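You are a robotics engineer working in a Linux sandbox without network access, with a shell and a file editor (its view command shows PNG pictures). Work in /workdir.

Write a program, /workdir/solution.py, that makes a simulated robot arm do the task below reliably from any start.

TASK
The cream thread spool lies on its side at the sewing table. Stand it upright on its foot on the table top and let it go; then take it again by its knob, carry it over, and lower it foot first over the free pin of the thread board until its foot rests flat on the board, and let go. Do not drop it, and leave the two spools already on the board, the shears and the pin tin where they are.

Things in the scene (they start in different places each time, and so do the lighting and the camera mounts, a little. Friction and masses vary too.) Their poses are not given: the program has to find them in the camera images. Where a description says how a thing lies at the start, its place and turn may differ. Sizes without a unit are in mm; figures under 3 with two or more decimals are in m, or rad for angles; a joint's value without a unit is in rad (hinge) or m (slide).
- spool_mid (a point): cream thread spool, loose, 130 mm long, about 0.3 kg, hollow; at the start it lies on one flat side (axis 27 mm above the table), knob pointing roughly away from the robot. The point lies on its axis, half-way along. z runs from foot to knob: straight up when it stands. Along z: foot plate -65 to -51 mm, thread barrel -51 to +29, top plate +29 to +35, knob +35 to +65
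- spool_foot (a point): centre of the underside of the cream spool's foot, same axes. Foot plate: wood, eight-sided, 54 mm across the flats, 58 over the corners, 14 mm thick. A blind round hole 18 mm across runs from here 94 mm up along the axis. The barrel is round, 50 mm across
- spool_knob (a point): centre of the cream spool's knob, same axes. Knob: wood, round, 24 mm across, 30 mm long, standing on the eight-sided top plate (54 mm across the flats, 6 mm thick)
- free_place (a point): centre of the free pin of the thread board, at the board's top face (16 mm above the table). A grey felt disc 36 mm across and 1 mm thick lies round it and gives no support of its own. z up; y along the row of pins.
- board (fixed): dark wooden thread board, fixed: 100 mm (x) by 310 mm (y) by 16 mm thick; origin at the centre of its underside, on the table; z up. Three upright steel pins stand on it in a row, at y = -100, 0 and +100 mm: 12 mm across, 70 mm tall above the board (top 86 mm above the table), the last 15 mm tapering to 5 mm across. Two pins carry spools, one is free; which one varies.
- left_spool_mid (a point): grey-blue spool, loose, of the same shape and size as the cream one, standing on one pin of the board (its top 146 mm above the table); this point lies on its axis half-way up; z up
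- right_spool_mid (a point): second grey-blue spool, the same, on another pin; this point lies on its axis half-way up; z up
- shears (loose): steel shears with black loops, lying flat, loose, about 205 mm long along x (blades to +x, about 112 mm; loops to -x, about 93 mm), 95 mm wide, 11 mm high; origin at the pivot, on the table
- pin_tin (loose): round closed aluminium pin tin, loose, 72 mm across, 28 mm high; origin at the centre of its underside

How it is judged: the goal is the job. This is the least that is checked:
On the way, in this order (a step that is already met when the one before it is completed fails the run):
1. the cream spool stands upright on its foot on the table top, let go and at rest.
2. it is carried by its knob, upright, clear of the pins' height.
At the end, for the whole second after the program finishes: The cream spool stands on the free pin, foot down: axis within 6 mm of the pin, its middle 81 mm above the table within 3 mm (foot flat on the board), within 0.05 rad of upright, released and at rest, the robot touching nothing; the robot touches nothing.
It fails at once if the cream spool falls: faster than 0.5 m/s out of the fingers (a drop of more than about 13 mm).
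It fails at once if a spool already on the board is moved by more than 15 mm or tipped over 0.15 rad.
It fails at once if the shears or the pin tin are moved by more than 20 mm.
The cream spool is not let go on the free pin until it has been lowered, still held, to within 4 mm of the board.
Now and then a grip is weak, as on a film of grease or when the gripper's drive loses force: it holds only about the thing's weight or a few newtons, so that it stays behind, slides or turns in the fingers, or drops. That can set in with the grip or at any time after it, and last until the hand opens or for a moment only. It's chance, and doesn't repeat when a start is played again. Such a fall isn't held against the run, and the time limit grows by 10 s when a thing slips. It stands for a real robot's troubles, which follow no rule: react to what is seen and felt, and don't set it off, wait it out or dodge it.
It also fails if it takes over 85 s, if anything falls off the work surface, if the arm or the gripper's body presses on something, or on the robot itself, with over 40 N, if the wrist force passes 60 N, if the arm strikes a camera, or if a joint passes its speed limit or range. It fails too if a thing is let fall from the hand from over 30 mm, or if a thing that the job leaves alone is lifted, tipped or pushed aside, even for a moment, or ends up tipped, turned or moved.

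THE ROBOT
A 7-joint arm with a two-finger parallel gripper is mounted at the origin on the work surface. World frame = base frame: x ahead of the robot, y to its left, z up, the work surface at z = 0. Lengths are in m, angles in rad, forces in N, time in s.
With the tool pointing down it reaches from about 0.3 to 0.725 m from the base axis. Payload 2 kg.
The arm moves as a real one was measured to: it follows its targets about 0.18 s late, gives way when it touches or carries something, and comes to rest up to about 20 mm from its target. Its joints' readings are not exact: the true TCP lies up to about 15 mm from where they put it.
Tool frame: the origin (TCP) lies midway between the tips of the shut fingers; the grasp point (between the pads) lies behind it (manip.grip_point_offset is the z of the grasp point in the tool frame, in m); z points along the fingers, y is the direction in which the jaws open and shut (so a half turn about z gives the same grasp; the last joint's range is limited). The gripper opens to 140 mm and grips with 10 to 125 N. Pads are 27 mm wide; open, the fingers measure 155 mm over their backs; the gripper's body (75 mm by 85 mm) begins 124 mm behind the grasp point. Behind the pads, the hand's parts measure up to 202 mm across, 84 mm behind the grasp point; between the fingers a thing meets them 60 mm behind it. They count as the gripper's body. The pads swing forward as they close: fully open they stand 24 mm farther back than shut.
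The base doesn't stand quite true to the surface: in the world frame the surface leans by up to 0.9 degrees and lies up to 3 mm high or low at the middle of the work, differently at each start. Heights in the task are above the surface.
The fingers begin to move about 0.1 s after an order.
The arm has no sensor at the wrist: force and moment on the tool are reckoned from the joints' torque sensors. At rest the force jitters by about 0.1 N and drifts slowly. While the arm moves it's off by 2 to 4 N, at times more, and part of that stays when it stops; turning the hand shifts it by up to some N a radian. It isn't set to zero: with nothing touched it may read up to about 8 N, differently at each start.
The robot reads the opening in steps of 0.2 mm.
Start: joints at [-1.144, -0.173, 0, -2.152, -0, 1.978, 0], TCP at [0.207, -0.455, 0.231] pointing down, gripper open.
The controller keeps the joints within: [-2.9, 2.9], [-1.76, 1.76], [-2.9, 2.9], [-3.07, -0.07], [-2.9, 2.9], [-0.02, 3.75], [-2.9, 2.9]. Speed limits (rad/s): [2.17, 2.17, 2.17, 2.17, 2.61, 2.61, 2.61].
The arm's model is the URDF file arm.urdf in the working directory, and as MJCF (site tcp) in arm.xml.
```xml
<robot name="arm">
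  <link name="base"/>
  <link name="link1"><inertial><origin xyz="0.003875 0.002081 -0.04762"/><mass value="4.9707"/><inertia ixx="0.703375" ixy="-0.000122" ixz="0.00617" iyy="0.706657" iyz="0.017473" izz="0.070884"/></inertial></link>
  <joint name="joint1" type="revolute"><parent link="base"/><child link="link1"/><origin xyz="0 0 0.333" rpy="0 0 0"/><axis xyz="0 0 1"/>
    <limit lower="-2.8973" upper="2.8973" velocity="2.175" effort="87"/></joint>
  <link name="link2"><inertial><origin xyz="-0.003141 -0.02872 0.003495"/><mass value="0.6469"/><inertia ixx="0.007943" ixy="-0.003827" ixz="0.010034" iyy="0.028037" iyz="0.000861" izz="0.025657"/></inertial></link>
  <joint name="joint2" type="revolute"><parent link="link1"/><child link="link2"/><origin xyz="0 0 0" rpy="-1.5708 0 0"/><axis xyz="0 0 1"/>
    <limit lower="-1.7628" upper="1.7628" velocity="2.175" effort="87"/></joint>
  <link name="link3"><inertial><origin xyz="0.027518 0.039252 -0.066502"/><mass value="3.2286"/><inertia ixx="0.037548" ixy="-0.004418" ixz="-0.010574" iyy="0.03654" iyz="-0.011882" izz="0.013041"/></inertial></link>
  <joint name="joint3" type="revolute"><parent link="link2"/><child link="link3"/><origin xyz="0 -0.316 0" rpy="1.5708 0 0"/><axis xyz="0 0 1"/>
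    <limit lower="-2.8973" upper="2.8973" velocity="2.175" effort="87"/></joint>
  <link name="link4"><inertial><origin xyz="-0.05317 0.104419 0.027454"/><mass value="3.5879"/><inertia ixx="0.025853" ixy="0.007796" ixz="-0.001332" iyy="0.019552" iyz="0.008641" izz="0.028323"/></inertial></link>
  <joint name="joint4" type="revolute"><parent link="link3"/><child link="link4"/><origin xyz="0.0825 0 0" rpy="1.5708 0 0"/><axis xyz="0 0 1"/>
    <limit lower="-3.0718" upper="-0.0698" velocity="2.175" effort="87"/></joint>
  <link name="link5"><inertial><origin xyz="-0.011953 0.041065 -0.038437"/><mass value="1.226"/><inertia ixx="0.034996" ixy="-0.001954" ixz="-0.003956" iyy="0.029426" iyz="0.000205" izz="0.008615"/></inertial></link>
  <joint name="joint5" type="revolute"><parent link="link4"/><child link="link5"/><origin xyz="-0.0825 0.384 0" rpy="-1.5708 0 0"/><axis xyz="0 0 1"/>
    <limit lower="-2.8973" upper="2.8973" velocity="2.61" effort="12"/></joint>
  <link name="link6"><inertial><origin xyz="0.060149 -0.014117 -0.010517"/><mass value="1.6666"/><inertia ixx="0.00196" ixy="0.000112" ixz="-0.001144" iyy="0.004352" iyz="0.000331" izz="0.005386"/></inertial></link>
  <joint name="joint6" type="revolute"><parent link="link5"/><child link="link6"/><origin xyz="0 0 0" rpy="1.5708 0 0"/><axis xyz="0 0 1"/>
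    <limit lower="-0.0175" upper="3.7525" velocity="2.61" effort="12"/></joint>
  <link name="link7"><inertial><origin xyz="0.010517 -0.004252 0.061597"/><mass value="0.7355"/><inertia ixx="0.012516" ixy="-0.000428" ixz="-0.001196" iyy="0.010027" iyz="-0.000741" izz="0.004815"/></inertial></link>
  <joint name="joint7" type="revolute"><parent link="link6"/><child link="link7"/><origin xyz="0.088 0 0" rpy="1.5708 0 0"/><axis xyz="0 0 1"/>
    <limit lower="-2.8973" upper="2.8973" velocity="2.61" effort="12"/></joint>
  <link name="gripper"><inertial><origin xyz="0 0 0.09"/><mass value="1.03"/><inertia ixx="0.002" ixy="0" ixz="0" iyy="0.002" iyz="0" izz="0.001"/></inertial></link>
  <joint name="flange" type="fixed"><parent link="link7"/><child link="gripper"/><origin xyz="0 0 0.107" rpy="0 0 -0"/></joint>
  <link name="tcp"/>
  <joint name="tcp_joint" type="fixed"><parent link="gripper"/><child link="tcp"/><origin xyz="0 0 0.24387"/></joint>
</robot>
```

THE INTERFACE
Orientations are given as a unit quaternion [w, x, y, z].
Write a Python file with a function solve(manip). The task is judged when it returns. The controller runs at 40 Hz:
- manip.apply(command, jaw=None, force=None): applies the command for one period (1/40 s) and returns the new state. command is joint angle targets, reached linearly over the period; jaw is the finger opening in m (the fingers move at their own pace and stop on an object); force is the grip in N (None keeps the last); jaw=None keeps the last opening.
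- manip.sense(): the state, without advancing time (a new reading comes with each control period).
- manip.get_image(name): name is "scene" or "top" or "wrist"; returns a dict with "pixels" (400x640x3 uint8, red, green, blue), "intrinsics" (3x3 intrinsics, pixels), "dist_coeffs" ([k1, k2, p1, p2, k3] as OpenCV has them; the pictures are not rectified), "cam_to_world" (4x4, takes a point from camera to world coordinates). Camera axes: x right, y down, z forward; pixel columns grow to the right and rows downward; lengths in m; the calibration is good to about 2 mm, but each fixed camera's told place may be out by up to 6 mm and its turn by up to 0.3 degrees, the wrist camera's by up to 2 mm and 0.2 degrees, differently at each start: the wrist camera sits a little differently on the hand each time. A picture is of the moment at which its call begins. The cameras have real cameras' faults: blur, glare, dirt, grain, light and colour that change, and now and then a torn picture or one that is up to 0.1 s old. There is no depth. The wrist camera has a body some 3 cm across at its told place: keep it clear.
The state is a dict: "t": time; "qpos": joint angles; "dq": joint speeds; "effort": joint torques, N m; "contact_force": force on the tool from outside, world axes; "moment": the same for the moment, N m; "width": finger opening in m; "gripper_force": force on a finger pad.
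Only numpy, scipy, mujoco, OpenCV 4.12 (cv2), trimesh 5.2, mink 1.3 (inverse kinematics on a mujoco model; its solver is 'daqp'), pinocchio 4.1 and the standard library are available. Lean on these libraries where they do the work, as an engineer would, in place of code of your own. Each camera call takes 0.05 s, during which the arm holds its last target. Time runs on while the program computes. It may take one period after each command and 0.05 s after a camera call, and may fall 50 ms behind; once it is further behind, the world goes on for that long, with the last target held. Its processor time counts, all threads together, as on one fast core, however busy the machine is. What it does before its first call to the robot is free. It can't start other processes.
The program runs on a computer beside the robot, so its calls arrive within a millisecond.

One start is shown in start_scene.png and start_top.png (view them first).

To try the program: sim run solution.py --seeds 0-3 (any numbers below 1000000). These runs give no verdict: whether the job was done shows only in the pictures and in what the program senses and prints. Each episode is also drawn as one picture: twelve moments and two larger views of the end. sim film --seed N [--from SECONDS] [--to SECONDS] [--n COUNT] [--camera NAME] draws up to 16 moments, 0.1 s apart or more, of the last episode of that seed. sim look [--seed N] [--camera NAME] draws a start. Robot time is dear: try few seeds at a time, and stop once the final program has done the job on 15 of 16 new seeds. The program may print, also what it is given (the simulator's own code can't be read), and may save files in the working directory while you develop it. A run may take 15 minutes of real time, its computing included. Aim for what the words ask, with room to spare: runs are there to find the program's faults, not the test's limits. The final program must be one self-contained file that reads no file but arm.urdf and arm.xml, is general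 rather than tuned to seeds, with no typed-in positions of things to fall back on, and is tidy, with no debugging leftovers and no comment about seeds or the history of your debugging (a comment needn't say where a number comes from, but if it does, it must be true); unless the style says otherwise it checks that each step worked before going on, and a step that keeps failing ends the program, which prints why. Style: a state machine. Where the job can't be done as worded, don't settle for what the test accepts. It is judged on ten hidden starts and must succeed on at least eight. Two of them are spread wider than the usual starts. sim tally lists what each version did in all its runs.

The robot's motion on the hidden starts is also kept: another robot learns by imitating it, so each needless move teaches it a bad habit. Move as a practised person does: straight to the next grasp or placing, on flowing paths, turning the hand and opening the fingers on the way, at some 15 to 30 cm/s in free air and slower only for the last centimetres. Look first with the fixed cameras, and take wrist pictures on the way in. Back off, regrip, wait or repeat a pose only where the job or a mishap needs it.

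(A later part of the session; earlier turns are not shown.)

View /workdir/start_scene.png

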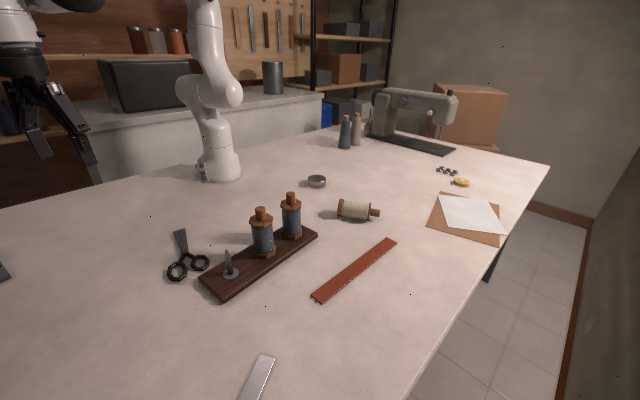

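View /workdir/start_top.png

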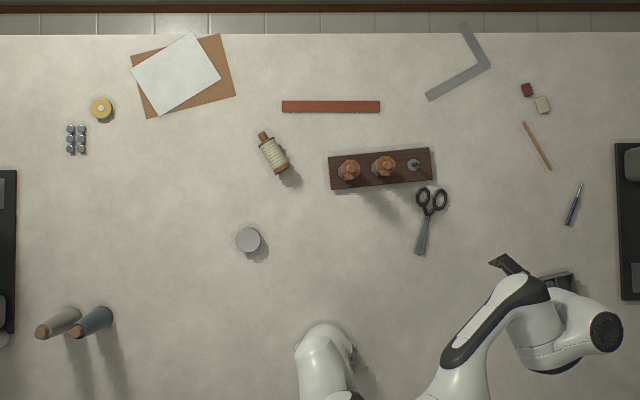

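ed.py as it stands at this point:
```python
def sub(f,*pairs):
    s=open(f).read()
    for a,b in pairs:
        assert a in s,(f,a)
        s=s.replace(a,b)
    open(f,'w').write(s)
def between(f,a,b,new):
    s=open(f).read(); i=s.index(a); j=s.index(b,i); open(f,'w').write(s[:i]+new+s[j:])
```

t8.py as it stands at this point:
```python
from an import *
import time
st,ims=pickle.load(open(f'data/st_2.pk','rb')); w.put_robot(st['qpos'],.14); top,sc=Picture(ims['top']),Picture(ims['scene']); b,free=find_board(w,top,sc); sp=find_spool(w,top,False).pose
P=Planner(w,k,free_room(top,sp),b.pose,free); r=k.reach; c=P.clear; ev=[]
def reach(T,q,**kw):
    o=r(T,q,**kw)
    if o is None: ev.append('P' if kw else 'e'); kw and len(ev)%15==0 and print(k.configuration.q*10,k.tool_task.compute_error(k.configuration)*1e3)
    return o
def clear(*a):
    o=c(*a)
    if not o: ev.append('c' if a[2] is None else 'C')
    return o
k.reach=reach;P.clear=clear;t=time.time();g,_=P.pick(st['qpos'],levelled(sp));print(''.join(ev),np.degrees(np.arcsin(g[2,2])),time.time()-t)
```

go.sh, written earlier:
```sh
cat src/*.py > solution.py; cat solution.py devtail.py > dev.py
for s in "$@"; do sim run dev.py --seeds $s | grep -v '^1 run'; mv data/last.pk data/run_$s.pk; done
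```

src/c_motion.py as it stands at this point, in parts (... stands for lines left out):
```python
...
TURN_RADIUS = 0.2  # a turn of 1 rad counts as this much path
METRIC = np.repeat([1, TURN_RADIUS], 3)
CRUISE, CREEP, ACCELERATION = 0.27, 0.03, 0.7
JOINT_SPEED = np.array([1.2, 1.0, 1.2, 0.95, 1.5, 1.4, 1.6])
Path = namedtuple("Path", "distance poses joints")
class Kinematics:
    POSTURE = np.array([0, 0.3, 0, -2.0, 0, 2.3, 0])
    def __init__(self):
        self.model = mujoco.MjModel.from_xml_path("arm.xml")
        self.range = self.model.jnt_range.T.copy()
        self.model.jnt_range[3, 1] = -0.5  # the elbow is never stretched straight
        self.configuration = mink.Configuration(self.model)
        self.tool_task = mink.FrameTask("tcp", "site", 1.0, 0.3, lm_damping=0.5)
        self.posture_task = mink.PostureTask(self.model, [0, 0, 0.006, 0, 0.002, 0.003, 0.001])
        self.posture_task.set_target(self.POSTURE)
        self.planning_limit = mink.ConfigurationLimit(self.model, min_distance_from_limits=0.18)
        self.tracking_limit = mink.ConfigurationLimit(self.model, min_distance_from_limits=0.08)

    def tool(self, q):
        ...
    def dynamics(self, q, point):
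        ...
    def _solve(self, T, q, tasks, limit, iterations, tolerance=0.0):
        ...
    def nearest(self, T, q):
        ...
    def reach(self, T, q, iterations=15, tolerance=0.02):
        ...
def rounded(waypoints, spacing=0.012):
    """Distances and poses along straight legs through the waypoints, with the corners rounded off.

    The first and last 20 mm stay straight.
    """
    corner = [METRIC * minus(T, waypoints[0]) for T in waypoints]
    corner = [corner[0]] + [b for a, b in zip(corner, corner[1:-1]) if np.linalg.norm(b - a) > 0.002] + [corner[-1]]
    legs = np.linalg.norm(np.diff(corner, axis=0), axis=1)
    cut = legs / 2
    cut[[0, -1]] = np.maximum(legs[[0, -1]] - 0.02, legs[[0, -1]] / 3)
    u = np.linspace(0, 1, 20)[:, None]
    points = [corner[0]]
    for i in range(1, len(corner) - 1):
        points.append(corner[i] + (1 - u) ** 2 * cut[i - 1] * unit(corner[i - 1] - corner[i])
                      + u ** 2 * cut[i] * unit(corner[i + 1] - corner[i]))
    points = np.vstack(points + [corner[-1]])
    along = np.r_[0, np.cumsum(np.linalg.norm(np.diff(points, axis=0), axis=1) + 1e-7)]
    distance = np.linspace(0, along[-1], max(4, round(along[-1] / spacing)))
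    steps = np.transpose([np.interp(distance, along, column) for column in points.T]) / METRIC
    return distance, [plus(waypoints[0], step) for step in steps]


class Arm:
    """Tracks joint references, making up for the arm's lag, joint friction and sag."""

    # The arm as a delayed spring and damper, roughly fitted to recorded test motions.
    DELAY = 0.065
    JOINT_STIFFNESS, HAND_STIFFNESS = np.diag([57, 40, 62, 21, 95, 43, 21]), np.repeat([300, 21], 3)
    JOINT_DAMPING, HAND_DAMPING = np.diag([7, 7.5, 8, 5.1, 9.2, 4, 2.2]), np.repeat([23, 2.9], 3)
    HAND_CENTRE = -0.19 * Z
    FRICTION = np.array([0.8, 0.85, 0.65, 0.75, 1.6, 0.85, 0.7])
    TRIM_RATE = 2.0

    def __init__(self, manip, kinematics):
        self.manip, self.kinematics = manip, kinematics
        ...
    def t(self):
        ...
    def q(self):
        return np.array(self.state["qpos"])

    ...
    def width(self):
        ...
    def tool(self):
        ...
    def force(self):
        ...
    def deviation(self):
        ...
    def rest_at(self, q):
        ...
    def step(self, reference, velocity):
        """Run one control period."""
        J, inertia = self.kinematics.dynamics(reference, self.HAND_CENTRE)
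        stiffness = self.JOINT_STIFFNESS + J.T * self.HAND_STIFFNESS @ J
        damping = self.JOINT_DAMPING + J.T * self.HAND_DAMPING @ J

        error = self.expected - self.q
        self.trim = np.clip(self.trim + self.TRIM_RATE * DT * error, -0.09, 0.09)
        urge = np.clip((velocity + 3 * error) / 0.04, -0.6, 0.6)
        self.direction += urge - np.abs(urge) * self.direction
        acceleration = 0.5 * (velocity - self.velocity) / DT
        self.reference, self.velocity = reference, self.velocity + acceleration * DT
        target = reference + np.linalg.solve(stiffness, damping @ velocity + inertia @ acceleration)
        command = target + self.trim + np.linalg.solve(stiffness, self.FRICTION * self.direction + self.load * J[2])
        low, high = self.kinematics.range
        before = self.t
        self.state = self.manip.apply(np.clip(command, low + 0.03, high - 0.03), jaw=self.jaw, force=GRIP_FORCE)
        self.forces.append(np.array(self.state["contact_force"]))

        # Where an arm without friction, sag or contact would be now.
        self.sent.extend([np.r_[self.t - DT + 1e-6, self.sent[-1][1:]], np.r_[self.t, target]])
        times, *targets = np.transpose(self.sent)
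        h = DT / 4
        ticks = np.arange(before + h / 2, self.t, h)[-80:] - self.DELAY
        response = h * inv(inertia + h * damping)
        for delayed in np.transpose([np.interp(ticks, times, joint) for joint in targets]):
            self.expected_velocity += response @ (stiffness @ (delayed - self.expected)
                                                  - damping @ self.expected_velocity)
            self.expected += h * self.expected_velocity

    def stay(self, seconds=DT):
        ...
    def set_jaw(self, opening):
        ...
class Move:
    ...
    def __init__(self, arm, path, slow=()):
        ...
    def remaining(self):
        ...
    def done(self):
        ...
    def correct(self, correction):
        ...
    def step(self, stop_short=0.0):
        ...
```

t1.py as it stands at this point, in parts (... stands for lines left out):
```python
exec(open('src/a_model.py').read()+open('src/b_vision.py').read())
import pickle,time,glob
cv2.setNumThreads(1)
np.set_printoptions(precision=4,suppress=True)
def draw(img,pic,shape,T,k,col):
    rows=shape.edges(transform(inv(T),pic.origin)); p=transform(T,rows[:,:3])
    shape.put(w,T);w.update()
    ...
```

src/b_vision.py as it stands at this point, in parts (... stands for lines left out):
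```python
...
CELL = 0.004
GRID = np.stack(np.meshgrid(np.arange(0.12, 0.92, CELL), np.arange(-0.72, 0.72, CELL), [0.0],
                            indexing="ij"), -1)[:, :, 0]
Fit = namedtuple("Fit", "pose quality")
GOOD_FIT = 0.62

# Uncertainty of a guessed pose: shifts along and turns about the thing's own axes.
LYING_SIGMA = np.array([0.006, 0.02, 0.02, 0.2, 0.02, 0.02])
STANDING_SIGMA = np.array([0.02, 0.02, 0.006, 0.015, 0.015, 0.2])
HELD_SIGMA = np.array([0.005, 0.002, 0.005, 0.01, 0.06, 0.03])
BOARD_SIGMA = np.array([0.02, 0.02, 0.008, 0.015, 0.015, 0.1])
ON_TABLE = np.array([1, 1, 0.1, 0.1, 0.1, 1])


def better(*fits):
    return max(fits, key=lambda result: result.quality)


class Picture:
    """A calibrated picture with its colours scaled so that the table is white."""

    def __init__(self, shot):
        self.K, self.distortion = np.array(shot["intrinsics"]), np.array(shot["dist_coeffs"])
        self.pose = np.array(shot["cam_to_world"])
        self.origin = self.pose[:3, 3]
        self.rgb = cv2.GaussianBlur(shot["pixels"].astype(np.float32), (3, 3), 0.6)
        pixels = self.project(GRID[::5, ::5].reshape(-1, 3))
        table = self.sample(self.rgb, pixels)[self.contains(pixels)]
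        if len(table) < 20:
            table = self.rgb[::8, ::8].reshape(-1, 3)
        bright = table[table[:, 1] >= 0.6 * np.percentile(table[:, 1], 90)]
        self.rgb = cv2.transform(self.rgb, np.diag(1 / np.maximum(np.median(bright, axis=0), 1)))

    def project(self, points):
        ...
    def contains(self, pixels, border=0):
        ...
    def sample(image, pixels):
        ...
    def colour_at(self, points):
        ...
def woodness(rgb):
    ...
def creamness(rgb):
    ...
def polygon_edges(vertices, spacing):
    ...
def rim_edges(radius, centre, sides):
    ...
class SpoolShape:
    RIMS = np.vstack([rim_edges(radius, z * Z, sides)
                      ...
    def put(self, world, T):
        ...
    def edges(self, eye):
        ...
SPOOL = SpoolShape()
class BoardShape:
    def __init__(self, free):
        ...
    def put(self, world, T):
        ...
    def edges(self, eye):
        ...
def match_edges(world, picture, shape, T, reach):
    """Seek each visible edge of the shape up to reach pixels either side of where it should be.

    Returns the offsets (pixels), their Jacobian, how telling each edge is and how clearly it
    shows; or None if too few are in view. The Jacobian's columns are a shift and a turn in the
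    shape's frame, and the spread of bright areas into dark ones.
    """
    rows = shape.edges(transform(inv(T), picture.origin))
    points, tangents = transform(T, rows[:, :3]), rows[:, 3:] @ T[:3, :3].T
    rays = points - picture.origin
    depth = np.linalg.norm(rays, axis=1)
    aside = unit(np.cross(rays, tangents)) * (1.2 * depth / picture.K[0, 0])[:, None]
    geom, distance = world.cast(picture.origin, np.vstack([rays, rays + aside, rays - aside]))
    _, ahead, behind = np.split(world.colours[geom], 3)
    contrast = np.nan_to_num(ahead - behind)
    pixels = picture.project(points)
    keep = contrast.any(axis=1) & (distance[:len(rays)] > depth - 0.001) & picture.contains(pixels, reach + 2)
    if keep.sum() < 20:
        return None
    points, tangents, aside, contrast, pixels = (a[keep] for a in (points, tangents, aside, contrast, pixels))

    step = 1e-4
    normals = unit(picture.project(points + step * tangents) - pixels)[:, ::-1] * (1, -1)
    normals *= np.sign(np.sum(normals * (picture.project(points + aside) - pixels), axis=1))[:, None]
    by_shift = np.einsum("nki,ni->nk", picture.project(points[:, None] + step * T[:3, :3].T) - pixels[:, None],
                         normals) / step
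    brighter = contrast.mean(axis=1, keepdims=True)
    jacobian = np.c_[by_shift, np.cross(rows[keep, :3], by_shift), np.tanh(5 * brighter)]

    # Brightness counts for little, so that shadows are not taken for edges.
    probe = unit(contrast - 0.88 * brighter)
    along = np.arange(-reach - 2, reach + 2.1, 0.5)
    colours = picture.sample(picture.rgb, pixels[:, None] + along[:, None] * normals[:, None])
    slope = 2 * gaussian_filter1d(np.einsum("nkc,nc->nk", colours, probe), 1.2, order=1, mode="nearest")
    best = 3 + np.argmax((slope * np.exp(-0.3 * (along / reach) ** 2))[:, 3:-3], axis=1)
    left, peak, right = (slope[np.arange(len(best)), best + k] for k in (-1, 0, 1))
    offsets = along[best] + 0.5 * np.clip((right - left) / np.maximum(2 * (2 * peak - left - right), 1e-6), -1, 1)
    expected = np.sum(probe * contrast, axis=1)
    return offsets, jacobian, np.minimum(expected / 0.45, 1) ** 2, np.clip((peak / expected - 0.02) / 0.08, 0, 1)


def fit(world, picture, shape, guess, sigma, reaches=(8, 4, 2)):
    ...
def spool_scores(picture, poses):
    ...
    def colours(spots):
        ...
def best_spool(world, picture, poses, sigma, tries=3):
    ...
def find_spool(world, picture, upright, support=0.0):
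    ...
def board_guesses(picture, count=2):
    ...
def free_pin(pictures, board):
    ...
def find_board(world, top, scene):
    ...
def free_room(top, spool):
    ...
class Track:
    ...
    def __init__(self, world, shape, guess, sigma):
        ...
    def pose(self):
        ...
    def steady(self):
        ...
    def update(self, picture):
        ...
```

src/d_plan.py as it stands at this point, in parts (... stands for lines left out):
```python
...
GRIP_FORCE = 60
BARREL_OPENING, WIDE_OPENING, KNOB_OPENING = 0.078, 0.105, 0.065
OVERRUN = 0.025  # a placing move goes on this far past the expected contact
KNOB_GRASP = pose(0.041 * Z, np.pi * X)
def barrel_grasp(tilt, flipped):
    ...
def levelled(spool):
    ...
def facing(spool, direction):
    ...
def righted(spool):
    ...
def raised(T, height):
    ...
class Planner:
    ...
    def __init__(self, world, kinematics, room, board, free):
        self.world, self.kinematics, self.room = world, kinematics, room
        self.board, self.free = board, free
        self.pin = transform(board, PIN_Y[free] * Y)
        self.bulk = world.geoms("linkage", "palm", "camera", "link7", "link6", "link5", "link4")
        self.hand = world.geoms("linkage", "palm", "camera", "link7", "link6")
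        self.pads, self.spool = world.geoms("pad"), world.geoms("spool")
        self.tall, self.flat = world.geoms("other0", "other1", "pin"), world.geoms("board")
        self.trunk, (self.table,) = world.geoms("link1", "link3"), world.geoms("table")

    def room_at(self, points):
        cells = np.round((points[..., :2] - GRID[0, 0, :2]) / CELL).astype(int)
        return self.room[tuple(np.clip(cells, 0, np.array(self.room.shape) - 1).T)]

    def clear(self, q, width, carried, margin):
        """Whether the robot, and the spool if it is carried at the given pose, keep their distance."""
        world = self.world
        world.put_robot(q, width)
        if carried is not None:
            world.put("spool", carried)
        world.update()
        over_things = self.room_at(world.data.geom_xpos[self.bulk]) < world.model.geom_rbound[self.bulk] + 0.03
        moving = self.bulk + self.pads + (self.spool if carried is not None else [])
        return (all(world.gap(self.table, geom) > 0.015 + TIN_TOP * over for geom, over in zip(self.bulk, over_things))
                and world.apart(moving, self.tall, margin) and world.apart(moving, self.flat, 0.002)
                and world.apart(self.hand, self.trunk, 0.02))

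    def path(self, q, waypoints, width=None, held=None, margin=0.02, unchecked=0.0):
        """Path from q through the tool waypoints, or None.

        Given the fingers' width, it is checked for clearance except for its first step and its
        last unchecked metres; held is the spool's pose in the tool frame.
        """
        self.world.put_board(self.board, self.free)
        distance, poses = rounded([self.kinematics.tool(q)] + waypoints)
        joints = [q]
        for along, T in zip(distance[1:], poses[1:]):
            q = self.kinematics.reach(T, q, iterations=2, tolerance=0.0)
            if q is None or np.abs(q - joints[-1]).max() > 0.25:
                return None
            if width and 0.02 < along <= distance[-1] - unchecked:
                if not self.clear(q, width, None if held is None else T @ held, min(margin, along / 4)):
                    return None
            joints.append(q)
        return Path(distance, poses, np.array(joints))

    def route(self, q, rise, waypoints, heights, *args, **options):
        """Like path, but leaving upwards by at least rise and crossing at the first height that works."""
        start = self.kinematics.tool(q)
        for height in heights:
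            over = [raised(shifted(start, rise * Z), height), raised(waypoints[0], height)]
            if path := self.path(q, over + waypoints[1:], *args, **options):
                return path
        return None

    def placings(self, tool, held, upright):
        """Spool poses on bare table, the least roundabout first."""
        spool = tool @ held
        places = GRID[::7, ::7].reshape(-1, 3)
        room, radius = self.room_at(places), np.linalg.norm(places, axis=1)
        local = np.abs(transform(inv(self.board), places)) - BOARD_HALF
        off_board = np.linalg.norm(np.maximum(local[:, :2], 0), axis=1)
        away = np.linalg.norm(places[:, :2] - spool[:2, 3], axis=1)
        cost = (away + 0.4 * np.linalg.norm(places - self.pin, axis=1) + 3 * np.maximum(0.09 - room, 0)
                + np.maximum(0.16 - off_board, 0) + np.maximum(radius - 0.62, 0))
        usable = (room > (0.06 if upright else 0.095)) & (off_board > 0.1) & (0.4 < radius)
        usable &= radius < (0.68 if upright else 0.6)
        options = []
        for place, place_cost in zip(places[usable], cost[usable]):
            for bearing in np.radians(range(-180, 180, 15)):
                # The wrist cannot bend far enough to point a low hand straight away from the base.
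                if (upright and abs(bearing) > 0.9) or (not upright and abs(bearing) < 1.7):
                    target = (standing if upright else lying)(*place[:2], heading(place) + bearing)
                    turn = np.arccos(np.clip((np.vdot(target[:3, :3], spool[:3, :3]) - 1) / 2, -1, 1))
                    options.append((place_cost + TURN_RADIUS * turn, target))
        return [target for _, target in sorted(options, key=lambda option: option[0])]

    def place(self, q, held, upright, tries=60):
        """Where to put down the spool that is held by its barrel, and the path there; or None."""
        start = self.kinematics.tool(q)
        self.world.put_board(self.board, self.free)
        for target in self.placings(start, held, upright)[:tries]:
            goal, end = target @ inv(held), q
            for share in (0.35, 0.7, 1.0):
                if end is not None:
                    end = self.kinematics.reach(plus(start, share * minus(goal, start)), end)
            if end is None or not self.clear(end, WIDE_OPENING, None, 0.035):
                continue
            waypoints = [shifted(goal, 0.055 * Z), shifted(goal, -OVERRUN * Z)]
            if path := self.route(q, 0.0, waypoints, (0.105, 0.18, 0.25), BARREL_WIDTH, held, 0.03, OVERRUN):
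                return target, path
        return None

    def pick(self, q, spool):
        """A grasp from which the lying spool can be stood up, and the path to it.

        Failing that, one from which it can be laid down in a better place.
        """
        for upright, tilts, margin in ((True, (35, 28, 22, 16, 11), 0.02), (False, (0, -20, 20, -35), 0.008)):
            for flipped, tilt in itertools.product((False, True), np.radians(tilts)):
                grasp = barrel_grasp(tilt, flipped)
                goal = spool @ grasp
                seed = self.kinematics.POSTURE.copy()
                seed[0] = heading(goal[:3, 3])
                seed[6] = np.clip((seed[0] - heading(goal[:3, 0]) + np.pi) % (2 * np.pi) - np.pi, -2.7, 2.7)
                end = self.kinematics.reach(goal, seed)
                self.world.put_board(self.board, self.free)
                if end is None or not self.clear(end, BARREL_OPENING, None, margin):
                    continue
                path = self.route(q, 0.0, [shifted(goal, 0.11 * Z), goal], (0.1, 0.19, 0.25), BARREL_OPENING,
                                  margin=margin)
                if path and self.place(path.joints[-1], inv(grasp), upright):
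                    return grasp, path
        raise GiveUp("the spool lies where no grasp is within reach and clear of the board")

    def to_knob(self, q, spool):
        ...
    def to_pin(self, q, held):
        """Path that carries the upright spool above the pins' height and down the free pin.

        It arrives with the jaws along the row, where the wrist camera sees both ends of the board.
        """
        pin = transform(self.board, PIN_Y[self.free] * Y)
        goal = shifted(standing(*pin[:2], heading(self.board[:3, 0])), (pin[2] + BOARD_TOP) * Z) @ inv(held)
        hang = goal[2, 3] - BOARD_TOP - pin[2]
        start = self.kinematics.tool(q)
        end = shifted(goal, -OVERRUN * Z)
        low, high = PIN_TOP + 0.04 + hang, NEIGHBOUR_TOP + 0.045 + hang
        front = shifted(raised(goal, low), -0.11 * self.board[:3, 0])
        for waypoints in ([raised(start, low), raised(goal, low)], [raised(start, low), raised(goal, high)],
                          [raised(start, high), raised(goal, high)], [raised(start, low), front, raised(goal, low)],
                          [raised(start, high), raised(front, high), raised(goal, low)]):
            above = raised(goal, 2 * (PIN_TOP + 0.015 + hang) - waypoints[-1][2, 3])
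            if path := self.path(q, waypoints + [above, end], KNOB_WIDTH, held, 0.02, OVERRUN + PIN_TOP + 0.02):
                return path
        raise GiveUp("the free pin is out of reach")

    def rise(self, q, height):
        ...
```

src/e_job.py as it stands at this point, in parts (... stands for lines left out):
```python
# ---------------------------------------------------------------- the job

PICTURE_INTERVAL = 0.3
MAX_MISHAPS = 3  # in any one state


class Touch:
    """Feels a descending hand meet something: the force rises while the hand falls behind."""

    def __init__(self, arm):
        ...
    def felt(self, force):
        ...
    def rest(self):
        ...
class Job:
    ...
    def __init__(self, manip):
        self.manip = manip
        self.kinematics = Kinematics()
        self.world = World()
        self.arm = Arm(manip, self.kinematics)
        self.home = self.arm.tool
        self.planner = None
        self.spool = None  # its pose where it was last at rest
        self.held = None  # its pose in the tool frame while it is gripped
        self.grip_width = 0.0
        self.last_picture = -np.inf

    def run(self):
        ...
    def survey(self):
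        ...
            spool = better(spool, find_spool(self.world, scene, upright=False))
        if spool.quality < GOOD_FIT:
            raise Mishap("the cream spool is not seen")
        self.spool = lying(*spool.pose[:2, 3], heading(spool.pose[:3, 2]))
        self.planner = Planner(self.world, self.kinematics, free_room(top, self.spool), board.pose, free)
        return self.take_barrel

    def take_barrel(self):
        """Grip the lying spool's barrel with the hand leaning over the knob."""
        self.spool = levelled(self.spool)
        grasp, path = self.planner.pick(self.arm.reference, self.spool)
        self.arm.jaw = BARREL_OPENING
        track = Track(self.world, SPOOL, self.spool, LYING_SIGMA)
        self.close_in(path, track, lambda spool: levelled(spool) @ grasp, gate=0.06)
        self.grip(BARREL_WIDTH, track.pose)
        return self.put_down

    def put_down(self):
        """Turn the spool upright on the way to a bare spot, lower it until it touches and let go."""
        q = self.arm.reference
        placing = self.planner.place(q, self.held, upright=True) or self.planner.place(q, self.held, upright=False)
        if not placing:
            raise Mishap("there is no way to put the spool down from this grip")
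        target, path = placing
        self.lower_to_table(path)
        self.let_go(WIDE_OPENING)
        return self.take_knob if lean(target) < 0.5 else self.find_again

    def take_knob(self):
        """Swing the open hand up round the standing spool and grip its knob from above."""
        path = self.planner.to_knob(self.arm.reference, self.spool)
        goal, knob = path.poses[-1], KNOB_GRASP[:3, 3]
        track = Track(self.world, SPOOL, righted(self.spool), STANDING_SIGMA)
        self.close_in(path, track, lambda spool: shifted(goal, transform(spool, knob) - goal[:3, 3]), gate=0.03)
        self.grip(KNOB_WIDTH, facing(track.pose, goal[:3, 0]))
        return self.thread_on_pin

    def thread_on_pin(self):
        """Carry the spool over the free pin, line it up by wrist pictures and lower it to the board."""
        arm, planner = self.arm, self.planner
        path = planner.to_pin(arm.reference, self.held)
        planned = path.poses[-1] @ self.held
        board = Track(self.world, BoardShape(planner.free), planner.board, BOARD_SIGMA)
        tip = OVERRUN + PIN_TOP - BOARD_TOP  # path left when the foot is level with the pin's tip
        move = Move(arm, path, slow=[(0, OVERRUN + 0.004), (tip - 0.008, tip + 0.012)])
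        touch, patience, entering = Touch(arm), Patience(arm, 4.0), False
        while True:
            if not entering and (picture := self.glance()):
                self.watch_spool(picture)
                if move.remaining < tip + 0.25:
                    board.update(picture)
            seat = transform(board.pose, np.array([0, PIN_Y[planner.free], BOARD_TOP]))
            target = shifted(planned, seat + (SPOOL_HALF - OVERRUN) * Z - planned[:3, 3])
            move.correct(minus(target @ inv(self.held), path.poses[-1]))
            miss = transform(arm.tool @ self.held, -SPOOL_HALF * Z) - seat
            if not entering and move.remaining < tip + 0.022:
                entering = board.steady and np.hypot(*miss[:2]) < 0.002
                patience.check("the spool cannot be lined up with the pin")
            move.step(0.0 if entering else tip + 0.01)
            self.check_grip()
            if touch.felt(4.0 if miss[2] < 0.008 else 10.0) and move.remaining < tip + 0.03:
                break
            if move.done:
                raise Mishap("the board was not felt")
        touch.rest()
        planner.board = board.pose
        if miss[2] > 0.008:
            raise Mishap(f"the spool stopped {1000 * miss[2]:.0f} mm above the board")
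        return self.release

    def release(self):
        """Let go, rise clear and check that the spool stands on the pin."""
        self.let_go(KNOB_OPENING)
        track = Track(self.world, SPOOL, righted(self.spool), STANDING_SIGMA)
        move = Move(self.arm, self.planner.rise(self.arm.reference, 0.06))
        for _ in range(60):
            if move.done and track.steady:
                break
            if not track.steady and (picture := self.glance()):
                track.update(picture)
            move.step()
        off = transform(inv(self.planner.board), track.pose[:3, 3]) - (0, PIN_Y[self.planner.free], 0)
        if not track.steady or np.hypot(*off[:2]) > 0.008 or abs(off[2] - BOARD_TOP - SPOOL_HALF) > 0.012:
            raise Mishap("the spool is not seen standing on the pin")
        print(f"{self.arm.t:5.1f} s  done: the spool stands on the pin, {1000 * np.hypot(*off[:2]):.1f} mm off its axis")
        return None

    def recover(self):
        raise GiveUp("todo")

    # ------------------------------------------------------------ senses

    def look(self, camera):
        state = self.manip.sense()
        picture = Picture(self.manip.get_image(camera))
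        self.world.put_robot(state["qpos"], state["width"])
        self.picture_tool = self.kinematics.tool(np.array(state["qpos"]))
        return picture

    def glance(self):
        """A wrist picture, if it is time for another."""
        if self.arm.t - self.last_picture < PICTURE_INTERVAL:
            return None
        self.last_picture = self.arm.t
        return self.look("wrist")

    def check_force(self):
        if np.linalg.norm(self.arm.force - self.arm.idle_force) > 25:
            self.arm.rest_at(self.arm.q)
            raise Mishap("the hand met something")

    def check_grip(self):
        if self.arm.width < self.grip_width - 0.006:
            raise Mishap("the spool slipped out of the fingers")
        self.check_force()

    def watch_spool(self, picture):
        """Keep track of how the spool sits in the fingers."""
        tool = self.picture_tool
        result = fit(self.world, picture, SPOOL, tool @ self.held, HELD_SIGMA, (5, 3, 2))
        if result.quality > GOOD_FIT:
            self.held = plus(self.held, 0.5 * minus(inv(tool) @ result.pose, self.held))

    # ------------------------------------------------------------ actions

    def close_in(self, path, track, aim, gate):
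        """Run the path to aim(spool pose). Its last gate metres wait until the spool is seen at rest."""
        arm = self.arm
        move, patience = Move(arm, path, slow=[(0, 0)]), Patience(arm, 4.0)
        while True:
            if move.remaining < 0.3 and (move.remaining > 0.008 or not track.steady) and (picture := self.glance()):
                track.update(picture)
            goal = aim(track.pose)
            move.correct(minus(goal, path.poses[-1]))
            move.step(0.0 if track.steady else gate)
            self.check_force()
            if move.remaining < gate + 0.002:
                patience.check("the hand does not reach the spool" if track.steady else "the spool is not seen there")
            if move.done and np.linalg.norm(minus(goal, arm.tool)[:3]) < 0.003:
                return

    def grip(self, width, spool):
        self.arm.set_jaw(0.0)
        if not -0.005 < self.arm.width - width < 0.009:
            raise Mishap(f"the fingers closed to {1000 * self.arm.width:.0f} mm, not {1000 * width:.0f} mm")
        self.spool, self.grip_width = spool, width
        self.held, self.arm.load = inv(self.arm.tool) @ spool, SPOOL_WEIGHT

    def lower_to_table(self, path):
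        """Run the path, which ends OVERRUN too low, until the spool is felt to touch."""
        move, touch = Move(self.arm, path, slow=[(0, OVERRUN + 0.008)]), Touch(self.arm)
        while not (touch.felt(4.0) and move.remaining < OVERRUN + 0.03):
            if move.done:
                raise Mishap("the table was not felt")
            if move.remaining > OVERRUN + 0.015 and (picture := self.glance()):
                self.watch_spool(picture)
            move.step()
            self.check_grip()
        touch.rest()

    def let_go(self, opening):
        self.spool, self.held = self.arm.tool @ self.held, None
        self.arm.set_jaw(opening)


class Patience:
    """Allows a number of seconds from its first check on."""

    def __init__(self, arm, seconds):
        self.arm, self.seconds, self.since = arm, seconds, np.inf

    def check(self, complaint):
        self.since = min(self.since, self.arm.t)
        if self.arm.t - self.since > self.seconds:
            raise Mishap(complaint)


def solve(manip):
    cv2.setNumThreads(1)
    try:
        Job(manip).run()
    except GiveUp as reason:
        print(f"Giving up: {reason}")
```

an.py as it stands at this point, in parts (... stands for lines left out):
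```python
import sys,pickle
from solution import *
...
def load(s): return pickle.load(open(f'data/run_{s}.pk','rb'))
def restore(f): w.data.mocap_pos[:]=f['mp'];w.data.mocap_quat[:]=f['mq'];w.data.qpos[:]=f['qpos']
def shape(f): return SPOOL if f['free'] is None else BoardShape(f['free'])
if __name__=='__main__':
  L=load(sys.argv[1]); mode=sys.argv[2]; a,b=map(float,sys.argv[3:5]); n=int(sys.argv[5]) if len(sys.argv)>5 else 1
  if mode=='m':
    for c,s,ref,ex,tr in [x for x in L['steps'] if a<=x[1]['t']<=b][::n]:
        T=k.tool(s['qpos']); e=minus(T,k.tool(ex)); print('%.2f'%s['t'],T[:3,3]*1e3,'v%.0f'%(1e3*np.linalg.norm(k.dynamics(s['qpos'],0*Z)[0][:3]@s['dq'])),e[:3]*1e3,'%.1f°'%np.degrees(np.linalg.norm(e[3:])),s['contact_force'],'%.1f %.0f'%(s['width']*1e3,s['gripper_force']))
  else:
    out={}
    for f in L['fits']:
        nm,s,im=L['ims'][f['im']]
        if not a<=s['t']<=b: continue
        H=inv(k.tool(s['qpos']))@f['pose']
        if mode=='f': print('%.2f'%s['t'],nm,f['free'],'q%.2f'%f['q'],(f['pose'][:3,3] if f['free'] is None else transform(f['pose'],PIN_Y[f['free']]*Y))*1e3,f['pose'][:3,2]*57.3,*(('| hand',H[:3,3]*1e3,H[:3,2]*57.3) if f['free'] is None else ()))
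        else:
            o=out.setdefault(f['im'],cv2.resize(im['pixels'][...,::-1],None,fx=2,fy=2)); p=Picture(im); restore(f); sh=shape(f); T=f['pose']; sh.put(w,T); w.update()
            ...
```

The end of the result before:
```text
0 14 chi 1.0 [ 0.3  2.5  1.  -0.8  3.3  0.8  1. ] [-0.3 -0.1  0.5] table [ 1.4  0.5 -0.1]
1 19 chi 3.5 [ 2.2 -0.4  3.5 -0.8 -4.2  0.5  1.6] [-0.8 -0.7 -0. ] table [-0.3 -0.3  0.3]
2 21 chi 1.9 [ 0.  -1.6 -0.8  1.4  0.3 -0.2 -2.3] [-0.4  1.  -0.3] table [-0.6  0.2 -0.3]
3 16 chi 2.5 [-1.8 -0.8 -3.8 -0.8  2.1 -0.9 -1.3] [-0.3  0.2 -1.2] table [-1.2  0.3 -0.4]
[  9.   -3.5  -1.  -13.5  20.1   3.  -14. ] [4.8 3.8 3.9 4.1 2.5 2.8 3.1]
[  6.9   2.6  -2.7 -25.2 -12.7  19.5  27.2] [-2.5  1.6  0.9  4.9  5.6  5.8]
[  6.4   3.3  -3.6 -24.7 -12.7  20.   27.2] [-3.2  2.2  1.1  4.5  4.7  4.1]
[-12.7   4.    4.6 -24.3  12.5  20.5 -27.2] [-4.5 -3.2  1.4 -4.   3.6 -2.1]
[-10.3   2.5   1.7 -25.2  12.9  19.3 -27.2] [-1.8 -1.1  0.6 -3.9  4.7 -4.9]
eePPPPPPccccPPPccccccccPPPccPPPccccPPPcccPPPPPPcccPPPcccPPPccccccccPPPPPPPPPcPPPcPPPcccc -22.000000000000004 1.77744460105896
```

```bash
cd /workdir; python - <<'E'
from ed import *
f='src/c_motion.py'
sub(f,('''        return np.array(self.state["qpos"])
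''','''        return self.state["qpos"] + self.READING_OFFSET
'''),("    TRIM_RATE = 2.0\n","    TRIM_RATE = 2.0\n    # True minus read joint angles, estimated from wrist pictures of resting things.\n    READING_OFFSET = np.array([0.009, -0.002, -0.001, -0.012, 0.020, 0.003, -0.014])\n"),
("        low, high = self.kinematics.range\n","        low, high = self.kinematics.range\n        command = np.clip(command, low + 0.05, high - 0.05) - self.READING_OFFSET\n"),
("np.clip(command, low + 0.03, high - 0.03)","command"),("min_distance_from_limits=0.18","min_distance_from_limits=0.15"),("limits=0.08","limits=0.1"))
f='src/b_vision.py'
sub(f,("def __init__(self, shot):","def __init__(self, shot, correction=np.eye(4)):"),('np.array(shot["cam_to_world"])','correction @ shot["cam_to_world"]'),
("    return offsets, jacobian, np.minimum(expected / 0.45, 1) ** 2, np","    lit = np.clip(colours[:, len(along) // 2 - 6:len(along) // 2 + 7].max(axis=(1, 2)) / 0.3, 0.2, 1)\n    return offsets, jacobian, (lit * np.minimum(expected / 0.45, 1)) ** 2, np"),
("HELD_SIGMA = np.array([0.005, 0.002, 0.005, 0.01, 0.06, 0.03])","GRIPPED_SIGMA = np.array([0.002, 0.002, 0.0002, 0.001, 0.001, 0.05])\nSLIPPING_SIGMA = np.array([0.006, 0.001, 0.006, 0.005, 0.08, 0.02])"))
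f='src/d_plan.py'
between(f,"    def placings","    def pick",'''    def bare_places(self, room, farthest):
        """Points of the table with that much room round them, and how cramped each one is."""
        places = GRID[::7, ::7].reshape(-1, 3)
        free, radius = self.room_at(places), np.linalg.norm(places, axis=1)
        beyond = np.abs(transform(inv(self.board), places)) - BOARD_HALF
        off_board = np.linalg.norm(np.maximum(beyond[:, :2], 0), axis=1)
        cramped = 3 * np.maximum(0.09 - free, 0) + np.maximum(0.16 - off_board, 0) + np.maximum(radius - 0.62, 0)
        usable = (free > room) & (off_board > 0.1) & (0.4 < radius) & (radius < farthest)
        return places[usable], cramped[usable]

    def placings(self, spool, upright):
        """Clearly different poses for the spool on bare table, the least roundabout first."""
        places, cost = self.bare_places(0.06, 0.68) if upright else self.bare_places(0.095, 0.6)
        cost += np.linalg.norm((places - spool[:3, 3])[:, :2], axis=1) + 0.4 * np.linalg.norm(places - self.pin, axis=1)
        # The wrist cannot bend far enough to point a low hand straight away from the base.
        bearings = np.radians([b for b in range(-180, 180, 15) if (abs(b) >= 60 if upright else abs(b) <= 90)])
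        yaws = heading(places.T)[:, None] + bearings
        rest = standing if upright else lying
        turns = Rotation.from_rotvec(np.outer(yaws, Z)) * Rotation.from_rotvec(minus(rest(0, 0, 0), spool)[3:])
        cost = cost[:, None] + TURN_RADIUS * turns.magnitude().reshape(yaws.shape)
        while np.isfinite(cost).any():
            i, j = np.unravel_index(np.argmin(cost), cost.shape)
            cost[np.linalg.norm(places - places[i], axis=1) < 0.07, j] = np.inf
            yield rest(*places[i, :2], yaws[i, j])

    def place(self, q, held, targets):
        """The first of the targets at which the held spool can be put down, and the path there; or None."""
        start = self.kinematics.tool(q)
        self.world.put_board(self.board, self.free)
        for target in itertools.islice(targets, 30):
            goal, end = target @ inv(held), q
            above = shifted(goal, 0.055 * Z)
            for T in (plus(start, 0.35 * minus(above, start)), plus(start, 0.7 * minus(above, start)), above, goal):
                end = None if end is None else self.kinematics.reach(T, end)
            if end is None or not self.clear(end, WIDE_OPENING, None, 0.035):
                continue
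            waypoints = [above, shifted(goal, -OVERRUN * Z)]
            if path := self.route(q, waypoints, (0.11, 0.18, 0.25), BARREL_WIDTH, held, 0.03, OVERRUN):
                return target, path
        return None

    def set_back(self, q, held):
        """Shortest path to put down the spool that hangs by its knob."""
        start = self.kinematics.tool(q)
        below = (start @ held)[:3, 3] * (1, 1, 0)
        places, _ = self.bare_places(0.06, 0.68)
        places = list(places[np.argsort(np.linalg.norm(places - below, axis=1))[:30:3]])
        for place in [below] * int(self.room_at(below) > 0.045) + places:
            over = shifted(start, place - below)
            end = shifted(over, (SPOOL_HALF - OVERRUN - (start @ held)[2, 3]) * Z)
            if path := self.route(q, [over, end], (0.0, 0.3), KNOB_WIDTH, held, 0.01, OVERRUN):
                return path
        raise GiveUp("there is nowhere to put the spool back")

''')
sub(f,("def route(self, q, rise, waypoints","def route(self, q, waypoints"),("but leaving upwards by at least rise and crossing at","but crossing to the first waypoint at"),("raised(shifted(start, rise * Z), height)","raised(start, height)"),("self.route(q, 0.0, ","self.route(q, "),
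("""if path and self.place(path.joints[-1], inv(grasp), upright):
                    return grasp, path""","""if path and (placing := self.place(path.joints[-1], inv(grasp), self.placings(spool, upright))):
                    return grasp, path, placing[0]"""),("can be stood up, and the path to it.","can be stood up, the path to it and the place."),
("(0.1, 0.19, 0.25), BARREL_OPENING,\n                                  margin","(0.1, 0.19, 0.25), BARREL_OPENING, margin"),
('''        self.pin = transform(board, PIN_Y[free] * Y)
''',''),("    def room_at",'''    @property
    def pin(self):
        """The free pin's centre at the board's top face."""
        return transform(self.board, np.array([0, PIN_Y[self.free], BOARD_TOP]))

    def room_at'''),
("                and world.apart(self.hand","                and all(world.gap(self.table, pad) > 0 for pad in self.pads)\n                and world.apart(self.hand"))
between(f,"        pin = transform(self.board, PIN_Y[self.free] * Y)\n        goal",'        raise GiveUp("the free pin','''        start = self.kinematics.tool(q)
        goal = pose(self.pin + SPOOL_HALF * Z, heading(self.board[:3, 0]) * Z) @ inv(held)
        tip = goal[2, 3] + PIN_TOP - BOARD_TOP
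        low, high = tip + 0.045, tip + NEIGHBOUR_TOP - PIN_TOP + 0.045
        descent = [raised(goal, tip - 0.005), shifted(goal, -OVERRUN * Z)]
        front = shifted(goal, -0.11 * self.board[:3, 0])
        for corners_and_heights in (((start, low), (goal, low)), ((start, low), (goal, high), (goal, low)),
                                    ((start, high), (goal, high), (goal, low)),
                                    ((start, low), (front, low), (goal, low)),
                                    ((start, high), (front, high), (goal, low))):
            waypoints = [raised(*corner) for corner in corners_and_heights] + descent
            if path := self.path(q, waypoints, KNOB_WIDTH, held, 0.02, OVERRUN + PIN_TOP + 0.015):
                return path
''')
f='src/e_job.py'
between(f,"    def take_barrel","class Patience",'''    def take_barrel(self):
        """Grip the lying spool's barrel with the hand leaning over the knob."""
        self.spool = levelled(self.spool)
        grasp, path, self.target = self.planner.pick(self.arm.reference, self.spool)
        self.arm.jaw = BARREL_OPENING
        track = Track(self.world, SPOOL, self.spool, LYING_SIGMA)
        self.close_in(path, track, lambda spool: levelled(spool) @ grasp, gate=0.055)
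        self.grip(BARREL_WIDTH, track.pose)
        return self.put_down

    def put_down(self):
        """Turn the spool upright on the way to a bare spot, lower it until it touches and let go.

        From a grip that cannot stand it up, it is laid down to be taken again.
        """
        planner, spool = self.planner, self.arm.tool @ self.held
        for targets in ([self.target], planner.placings(spool, upright=True), planner.placings(spool, upright=False)):
            if placing := planner.place(self.arm.reference, self.held, targets):
                self.target, path = placing
                self.lower_to_table(path)
                upright = lean(self.target) < 0.5
                self.let_go(WIDE_OPENING if upright else BARREL_OPENING)
                return self.take_knob if upright else self.find_again
        raise GiveUp("the spool cannot be put down from this grip")

    def take_knob(self):
        """Swing the open hand up round the standing spool and grip its knob from above."""
        path = self.planner.to_knob(self.arm.reference, self.spool)
        goal, knob = path.poses[-1], KNOB_GRASP[:3, 3]
        track = Track(self.world, SPOOL, righted(self.spool), STANDING_SIGMA)
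        self.close_in(path, track, lambda spool: shifted(goal, transform(spool, knob) - goal[:3, 3]), gate=0.03)
        self.grip(KNOB_WIDTH, track.pose)
        return self.thread_on_pin

    def thread_on_pin(self):
        """Carry the spool over the free pin, line it up by wrist pictures and lower it to the board."""
        arm, planner = self.arm, self.planner
        path = planner.to_pin(arm.reference, facing(self.held, X))
        planned_foot = transform(path.poses[-1] @ self.held, -SPOOL_HALF * Z) + OVERRUN * Z
        board = Track(self.world, BoardShape(planner.free), righted(planner.board), BOARD_SIGMA)
        tip = OVERRUN + PIN_TOP - BOARD_TOP  # path left when the foot is level with the pin's tip
        move = Move(arm, path, slow=[(0, OVERRUN + 0.004), (tip - 0.004, tip + 0.008)])
        touch, patience, entering = Touch(arm), Patience(arm, 4.0), False
        while True:
            if not entering and (picture := self.glance()):
                if move.remaining < tip + 0.25:
                    board.update(picture)
                    planner.board = board.pose
                self.watch_spool(picture)
            seat = planner.pin + PIN_SEARCH[self.pin_misses % len(PIN_SEARCH)]
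            move.correct(np.r_[seat - planned_foot, 0, 0, 0])
            miss = transform(arm.tool @ self.held, -SPOOL_HALF * Z) - seat
            if not entering and move.remaining < tip + 0.014:
                entering = board.steady and np.hypot(*miss[:2]) < 0.002
                patience.check("the spool cannot be lined up with the pin")
            move.step(0.0 if entering else tip + 0.006)
            self.check_grip(firm=move.remaining > tip + 0.05)
            if touch.felt(4.0 if miss[2] < 0.005 else 10.0) and move.remaining < tip + 0.03:
                break
            if move.done:
                raise Mishap("the board was not felt")
        touch.rest()
        # A firm stop well down the pin is the board, even if the knob has slid in the fingers.
        if miss[2] > 0.025:
            self.pin_misses += 1
            raise Mishap(f"the spool stopped {1000 * miss[2]:.0f} mm above the board")
        print(f"{arm.t:5.1f} s  the foot met the board {1000 * miss[2]:+.1f} mm from the height seen")
        return self.release

    def release(self):
        """Let go, rise clear and check that the spool stands on the pin."""
        self.let_go(KNOB_OPENING)
        track = Track(self.world, SPOOL, righted(self.spool), STANDING_SIGMA)
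        move, patience = Move(self.arm, self.planner.rise(self.arm.reference, 0.06)), Patience(self.arm, 1.0)
        while not (move.done and track.sightings):
            if not track.steady and (picture := self.glance()):
                track.update(picture)
            move.step()
            if move.done:
                patience.check("the spool is not seen standing on the pin")
        if not self.on_pin(track.pose):
            raise Mishap("the spool does not stand on the pin")
        self.arm.stay(0.15)
        return None

    def recover(self):
        """Stop, and choose the way on by whether and how the spool is still held."""
        self.arm.stay(0.25)
        if self.held is None or self.arm.width < self.grip_width - GRIP_GIVE:
            self.held, self.arm.load = None, 0.0
            return self.find_again
        slipped = self.moved_in_hand(self.look("wrist"))
        if slipped is not None:
            self.held = slipped
        if np.linalg.norm(minus(self.arm.tool @ self.held, self.spool) * METRIC) < 0.004:
            self.let_go(BARREL_OPENING)
            return self.find_again
        if self.grip_width == BARREL_WIDTH:
            return self.put_down
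        return self.thread_on_pin if slipped is None and self.arm.grips_firmly else self.set_back

    def set_back(self):
        """Stand the loosely held spool on the table, so as to take its knob afresh."""
        self.lower_to_table(self.planner.set_back(self.arm.reference, self.held), watch=False)
        self.let_go(BARREL_OPENING)
        return self.find_again

    def find_again(self):
        """Find where the spool has come to rest, moving the hand out of the way only if need be."""
        arm = self.arm
        arm.set_jaw(BARREL_OPENING)
        for retreat in (None, lambda q: self.planner.rise(q, max(0.22 - arm.tool[2, 3], 0.03)),
                        lambda q: self.planner.route(q, [self.home, self.home], (0.25,))):
            if retreat and (path := retreat(arm.reference)):
                move = Move(arm, path)
                while not move.done:
                    move.step()
                    self.check_force()
            arm.stay(0.25)
            if (spool := self.resting_spool()) is not None:
                self.spool = spool
                if self.on_pin(spool) and self.seated:
                    return None
                return self.take_knob if lean(spool) < 0.5 else self.take_barrel
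        raise Mishap("the spool is not seen lying or standing anywhere")

    # ------------------------------------------------------------ senses

    def look(self, camera):
        state, shot = self.manip.sense(), self.manip.get_image(camera)
        q = state["qpos"] + Arm.READING_OFFSET
        self.world.put_robot(q, state["width"])
        if camera != "wrist":
            return Picture(shot)
        return Picture(shot, self.kinematics.tool(q) @ inv(self.kinematics.tool(state["qpos"])))

    def glance(self):
        """A wrist picture, if it is time for another."""
        if self.arm.t - self.last_picture < PICTURE_INTERVAL:
            return None
        self.last_picture = self.arm.t
        return self.look("wrist")

    def on_pin(self, spool):
        off = spool[:3, 3] - self.planner.pin - SPOOL_HALF * Z
        return np.hypot(*off[:2]) < 0.02 and abs(off[2]) < 0.015 and lean(spool) < 0.1

    def resting_spool(self):
        """The spool's pose if some camera shows it twice in the same place, or None."""
        found = []
        for camera in ("wrist", "scene", "top"):
            picture = self.look(camera)
            upright = [standing(*self.spool[:2, 3], 0), pose(self.planner.pin + SPOOL_HALF * Z)]
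            fits = [fit(self.world, picture, SPOOL, T @ pose(rotvec=yaw * Z), STANDING_SIGMA)
                    for T in upright for yaw in (0, 0.26, 0.52)]
            fits += [find_spool(self.world, picture, *case) for case in itertools.product((0, 1), (0, BOARD_TOP))]
            found.append((better(*fits), camera))
            if found[-1][0].quality > 0.85:
                break
        first, camera = max(found, key=lambda item: item[0].quality)
        if first.quality < 0.7:
            return None
        self.arm.stay(0.15)
        second = fit(self.world, self.look(camera), SPOOL, first.pose,
                     STANDING_SIGMA if lean(first.pose) < 0.5 else LYING_SIGMA * (1, 1, 1, 1, 8, 1))
        still = np.linalg.norm(minus(second.pose, first.pose)[:3]) < 0.008
        return second.pose if still and second.quality > GOOD_FIT else None

    def moved_in_hand(self, picture):
        """The spool's pose in the tool frame if it has clearly slid or turned in the fingers, or None."""
        tool = self.arm.tool
        result = fit(self.world, picture, SPOOL, tool @ self.held, SLIPPING_SIGMA, (6, 3, 2))
        if result.quality < GOOD_FIT and self.grip_width == BARREL_WIDTH:
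            result = better(result, best_spool(self.world, picture, tool @ self.held @ SLIPS, SLIPPING_SIGMA, 2))
        held = inv(tool) @ result.pose
        slide, turn = np.split(minus(held, self.held), 2)
        moved = abs(slide[0]) > 0.007 or slide[2] > 0.007 or np.linalg.norm(turn) > 0.09
        if moved and result.quality > GOOD_FIT:
            unmoved = fit(self.world, picture, SPOOL, tool @ self.held, 0.1 * GRIPPED_SIGMA, (2,))
            if result.quality > unmoved.quality + 0.1:
                return held
        SPOOL.put(self.world, tool @ self.held)
        return None

    def watch_spool(self, picture):
        """A second picture has to confirm a slip, as one may be torn."""
        if self.moved_in_hand(picture) is not None and self.moved_in_hand(self.look("wrist")) is not None:
            raise Mishap("the spool moved in the fingers")

    def check_force(self):
        if np.linalg.norm(self.arm.force - self.arm.idle_force) > 25:
            self.arm.rest_at(self.arm.q)
            self.arm.trim *= 0.5
            raise Mishap("the hand met something")

    def check_grip(self, firm):
        if self.arm.width < self.grip_width - GRIP_GIVE:
            raise Mishap("the spool slipped out of the fingers")
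        if firm and not self.arm.grips_firmly:
            raise Mishap("the grip went weak")
        self.check_force()

    # ------------------------------------------------------------ actions

    def close_in(self, path, track, aim, gate):
        """Run the path to aim(spool pose). Its last gate metres wait until the spool is seen at rest."""
        arm = self.arm
        move, patience, seen = Move(arm, path, slow=[(0, 0)]), Patience(arm, 3.0), False
        while True:
            if move.remaining < 0.25 and (move.remaining > 0.008 or not seen) and (picture := self.glance()):
                track.update(picture)
                seen = seen or track.steady
            goal = aim(track.pose)
            move.correct(minus(goal, path.poses[-1]))
            move.step(0.0 if seen else 0.01 if track.sightings else gate)
            self.check_force()
            if move.remaining < gate + 0.002:
                patience.check("the hand does not reach the spool" if seen else "the spool is not seen there")
            if move.done and np.linalg.norm(minus(goal, arm.tool)[:3]) < 0.003:
                return

    def grip(self, width, spool):
        """Close on the part that is width across, and note how the spool sits in the fingers."""
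        arm = self.arm
        self.spool, self.grip_width = spool, width
        arm.set_jaw(0.0)
        if not -GRIP_GIVE < arm.width - width < 0.008:
            raise Mishap(f"the fingers closed to {1000 * arm.width:.0f} mm, not {1000 * width:.0f} mm")
        if not arm.grips_firmly:
            raise Mishap("the grip is weak")
        # The pads centre the spool between them and square its axis to themselves.
        held = inv(arm.tool) @ spool
        held = plus(held, held[1, 2] * np.r_[0, 0, 0, np.cross(Y, held[:3, 2])] - held[1, 3] * np.eye(6)[1])
        seen = fit(self.world, self.look("wrist"), SPOOL, arm.tool @ held, GRIPPED_SIGMA, (3, 2))
        nudge = minus(inv(arm.tool) @ seen.pose, held)[:3] * (seen.quality > GOOD_FIT)
        self.held, arm.load = shifted(held, np.clip(nudge, -0.002, 0.002)), SPOOL_WEIGHT
        self.last_picture = arm.t

    def lower_to_table(self, path, watch=True):
        """Run the path, which ends OVERRUN too low, until the spool is felt to touch."""
        move, touch = Move(self.arm, path, slow=[(0, OVERRUN + 0.006)]), Touch(self.arm)
        while not (touch.felt(4.0) and move.remaining < OVERRUN + 0.03):
            # A weak grip lets the spool slide up on landing, so that little is felt.
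            if move.remaining < OVERRUN - 0.006 and not (watch and self.arm.grips_firmly):
                break
            if move.done:
                raise Mishap("the table was not felt")
            if watch and move.remaining > OVERRUN + 0.012 and (picture := self.glance()):
                self.watch_spool(picture)
            move.step()
            self.check_grip(firm=False)
        touch.rest()

    def let_go(self, opening):
        self.spool, self.held, self.arm.load = self.arm.tool @ self.held, None, 0.0
        self.seated = self.on_pin(self.spool)
        self.arm.set_jaw(opening)


''')
sub(f,("MAX_MISHAPS = 3  # in any one state",'''MAX_MISHAPS = 4  # in any one state
GRIP_GIVE = 0.008  # the fingers have lost a part when they are this much closer than its width
PIN_SEARCH = np.vstack([np.zeros((2, 3)), ring(0.005, 3)])  # where to aim after each miss of the pin
SLIPS = np.array([pose((x, 0, z), turn * Y) for x in (-0.008, 0, 0.008, 0.016)
                  for z in np.arange(-0.03, 0.031, 0.006) for turn in np.arange(-0.9, 0.91, 0.15)])'''),
("        self.grip_width = 0.0\n","        self.target = None  # where it is to be put down\n        self.seated = False  # whether it was lowered down the pin and let go\n        self.grip_width = 0.0\n        self.pin_misses = 0\n"),
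("        Job(manip).run()\n","        Job(manip).run()\n        print(\"Done: the cream spool stands on the free pin.\")\n"),
("        self.world.put_robot(q, state[\"width\"])\n","        self.world.put_robot(q, state[\"width\"])\n        if self.held is not None:\n            SPOOL.put(self.world, self.kinematics.tool(q) @ self.held)\n"),
("        SPOOL.put(self.world, tool @ self.held)\n        return None","        return None"))
sub('an.py',("T=k.tool(s['qpos'])","T=k.tool(s['qpos']+Arm.READING_OFFSET)"),("inv(k.tool(s['qpos']))","inv(k.tool(f['qpos']))"),("p=Picture(im);","p=Picture(im,k.tool(f['qpos'])@inv(k.tool(s['qpos'])) if nm=='wrist' else np.eye(4));"))
E
bash go.sh; sed -i 's/g,_=P.pick/g,*_=P.pick/' t8.py; python t8.py && bash go.sh 3 && python an.py 3 f 1 30
```

```text
eePPPccccccPPPcPPPcc -22.000000000000004 0.39537620544433594
seed 3: ran (4.77 s, 0.14 s of it while the program computed)
  peaks (forces smoothed over 0.04 s; joint_speed as a share of its limit): {'wrist_N': 5.17, 'joint_speed': 0.27}
  printed:
      0.0 s  survey
      0.0 s  take_barrel
    Traceback (most recent call last):
      File "/workdir/dev.py", line 1357, in solve
        try: _solve(_M(manip))
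             ~~~~~~^^^^^^^^^^^
      File "/workdir/dev.py", line 1335, in solve
        Job(manip).run()
        ~~~~~~~~~~~~~~^^
      File "/workdir/dev.py", line 1034, in run
        state = state()
      File "/workdir/dev.py", line 1067, in take_barrel
        self.grip(BARREL_WIDTH, track.pose)
        ~~~~~~~~~^^^^^^^^^^^^^^^^^^^^^^^^^^
      File "/workdir/dev.py", line 1289, in grip
        if not arm.grips_firmly:
               ^^^^^^^^^^^^^^^^
    AttributeError: 'Arm' object has no attribute 'grips_firmly'
seed 3 drawn, picture: /workdir/pics/film_23_3.png
1.79 wrist None q0.00 [474.  -98.1  27. ] [49.7 28.5  0. ] | hand [ 124.9 -156.4   61. ] [ 42.  -32.5 -21.5]
1.79 wrist None q0.00 [474.  -98.1  27. ] [49.7 28.5  0. ] | hand [ 124.9 -156.4   61. ] [ 42.  -32.5 -21.5]
2.12 wrist None q0.92 [473.3 -90.8  28.4] [48.9 29.9  0. ] | hand [111.8 -86.6  38.6] [ 46.  -21.4 -26.6]
2.42 wrist None q0.92 [475.2 -90.3  28.8] [48.  31.3 -0.1] | hand [ 72.9 -26.4  24.3] [ 47.4 -10.1 -30.6]
2.74 wrist None q0.79 [472.8 -92.1  20.7] [49.9 28.1 -1. ] | hand [28.4 -0.6 11.4] [ 47.4   2.3 -32.1]
2.74 wrist None q0.81 [472.8 -92.1  20.6] [49.9 28.1 -1.1] | hand [28.4 -0.6 11.5] [ 47.4   2.3 -32.1]
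```

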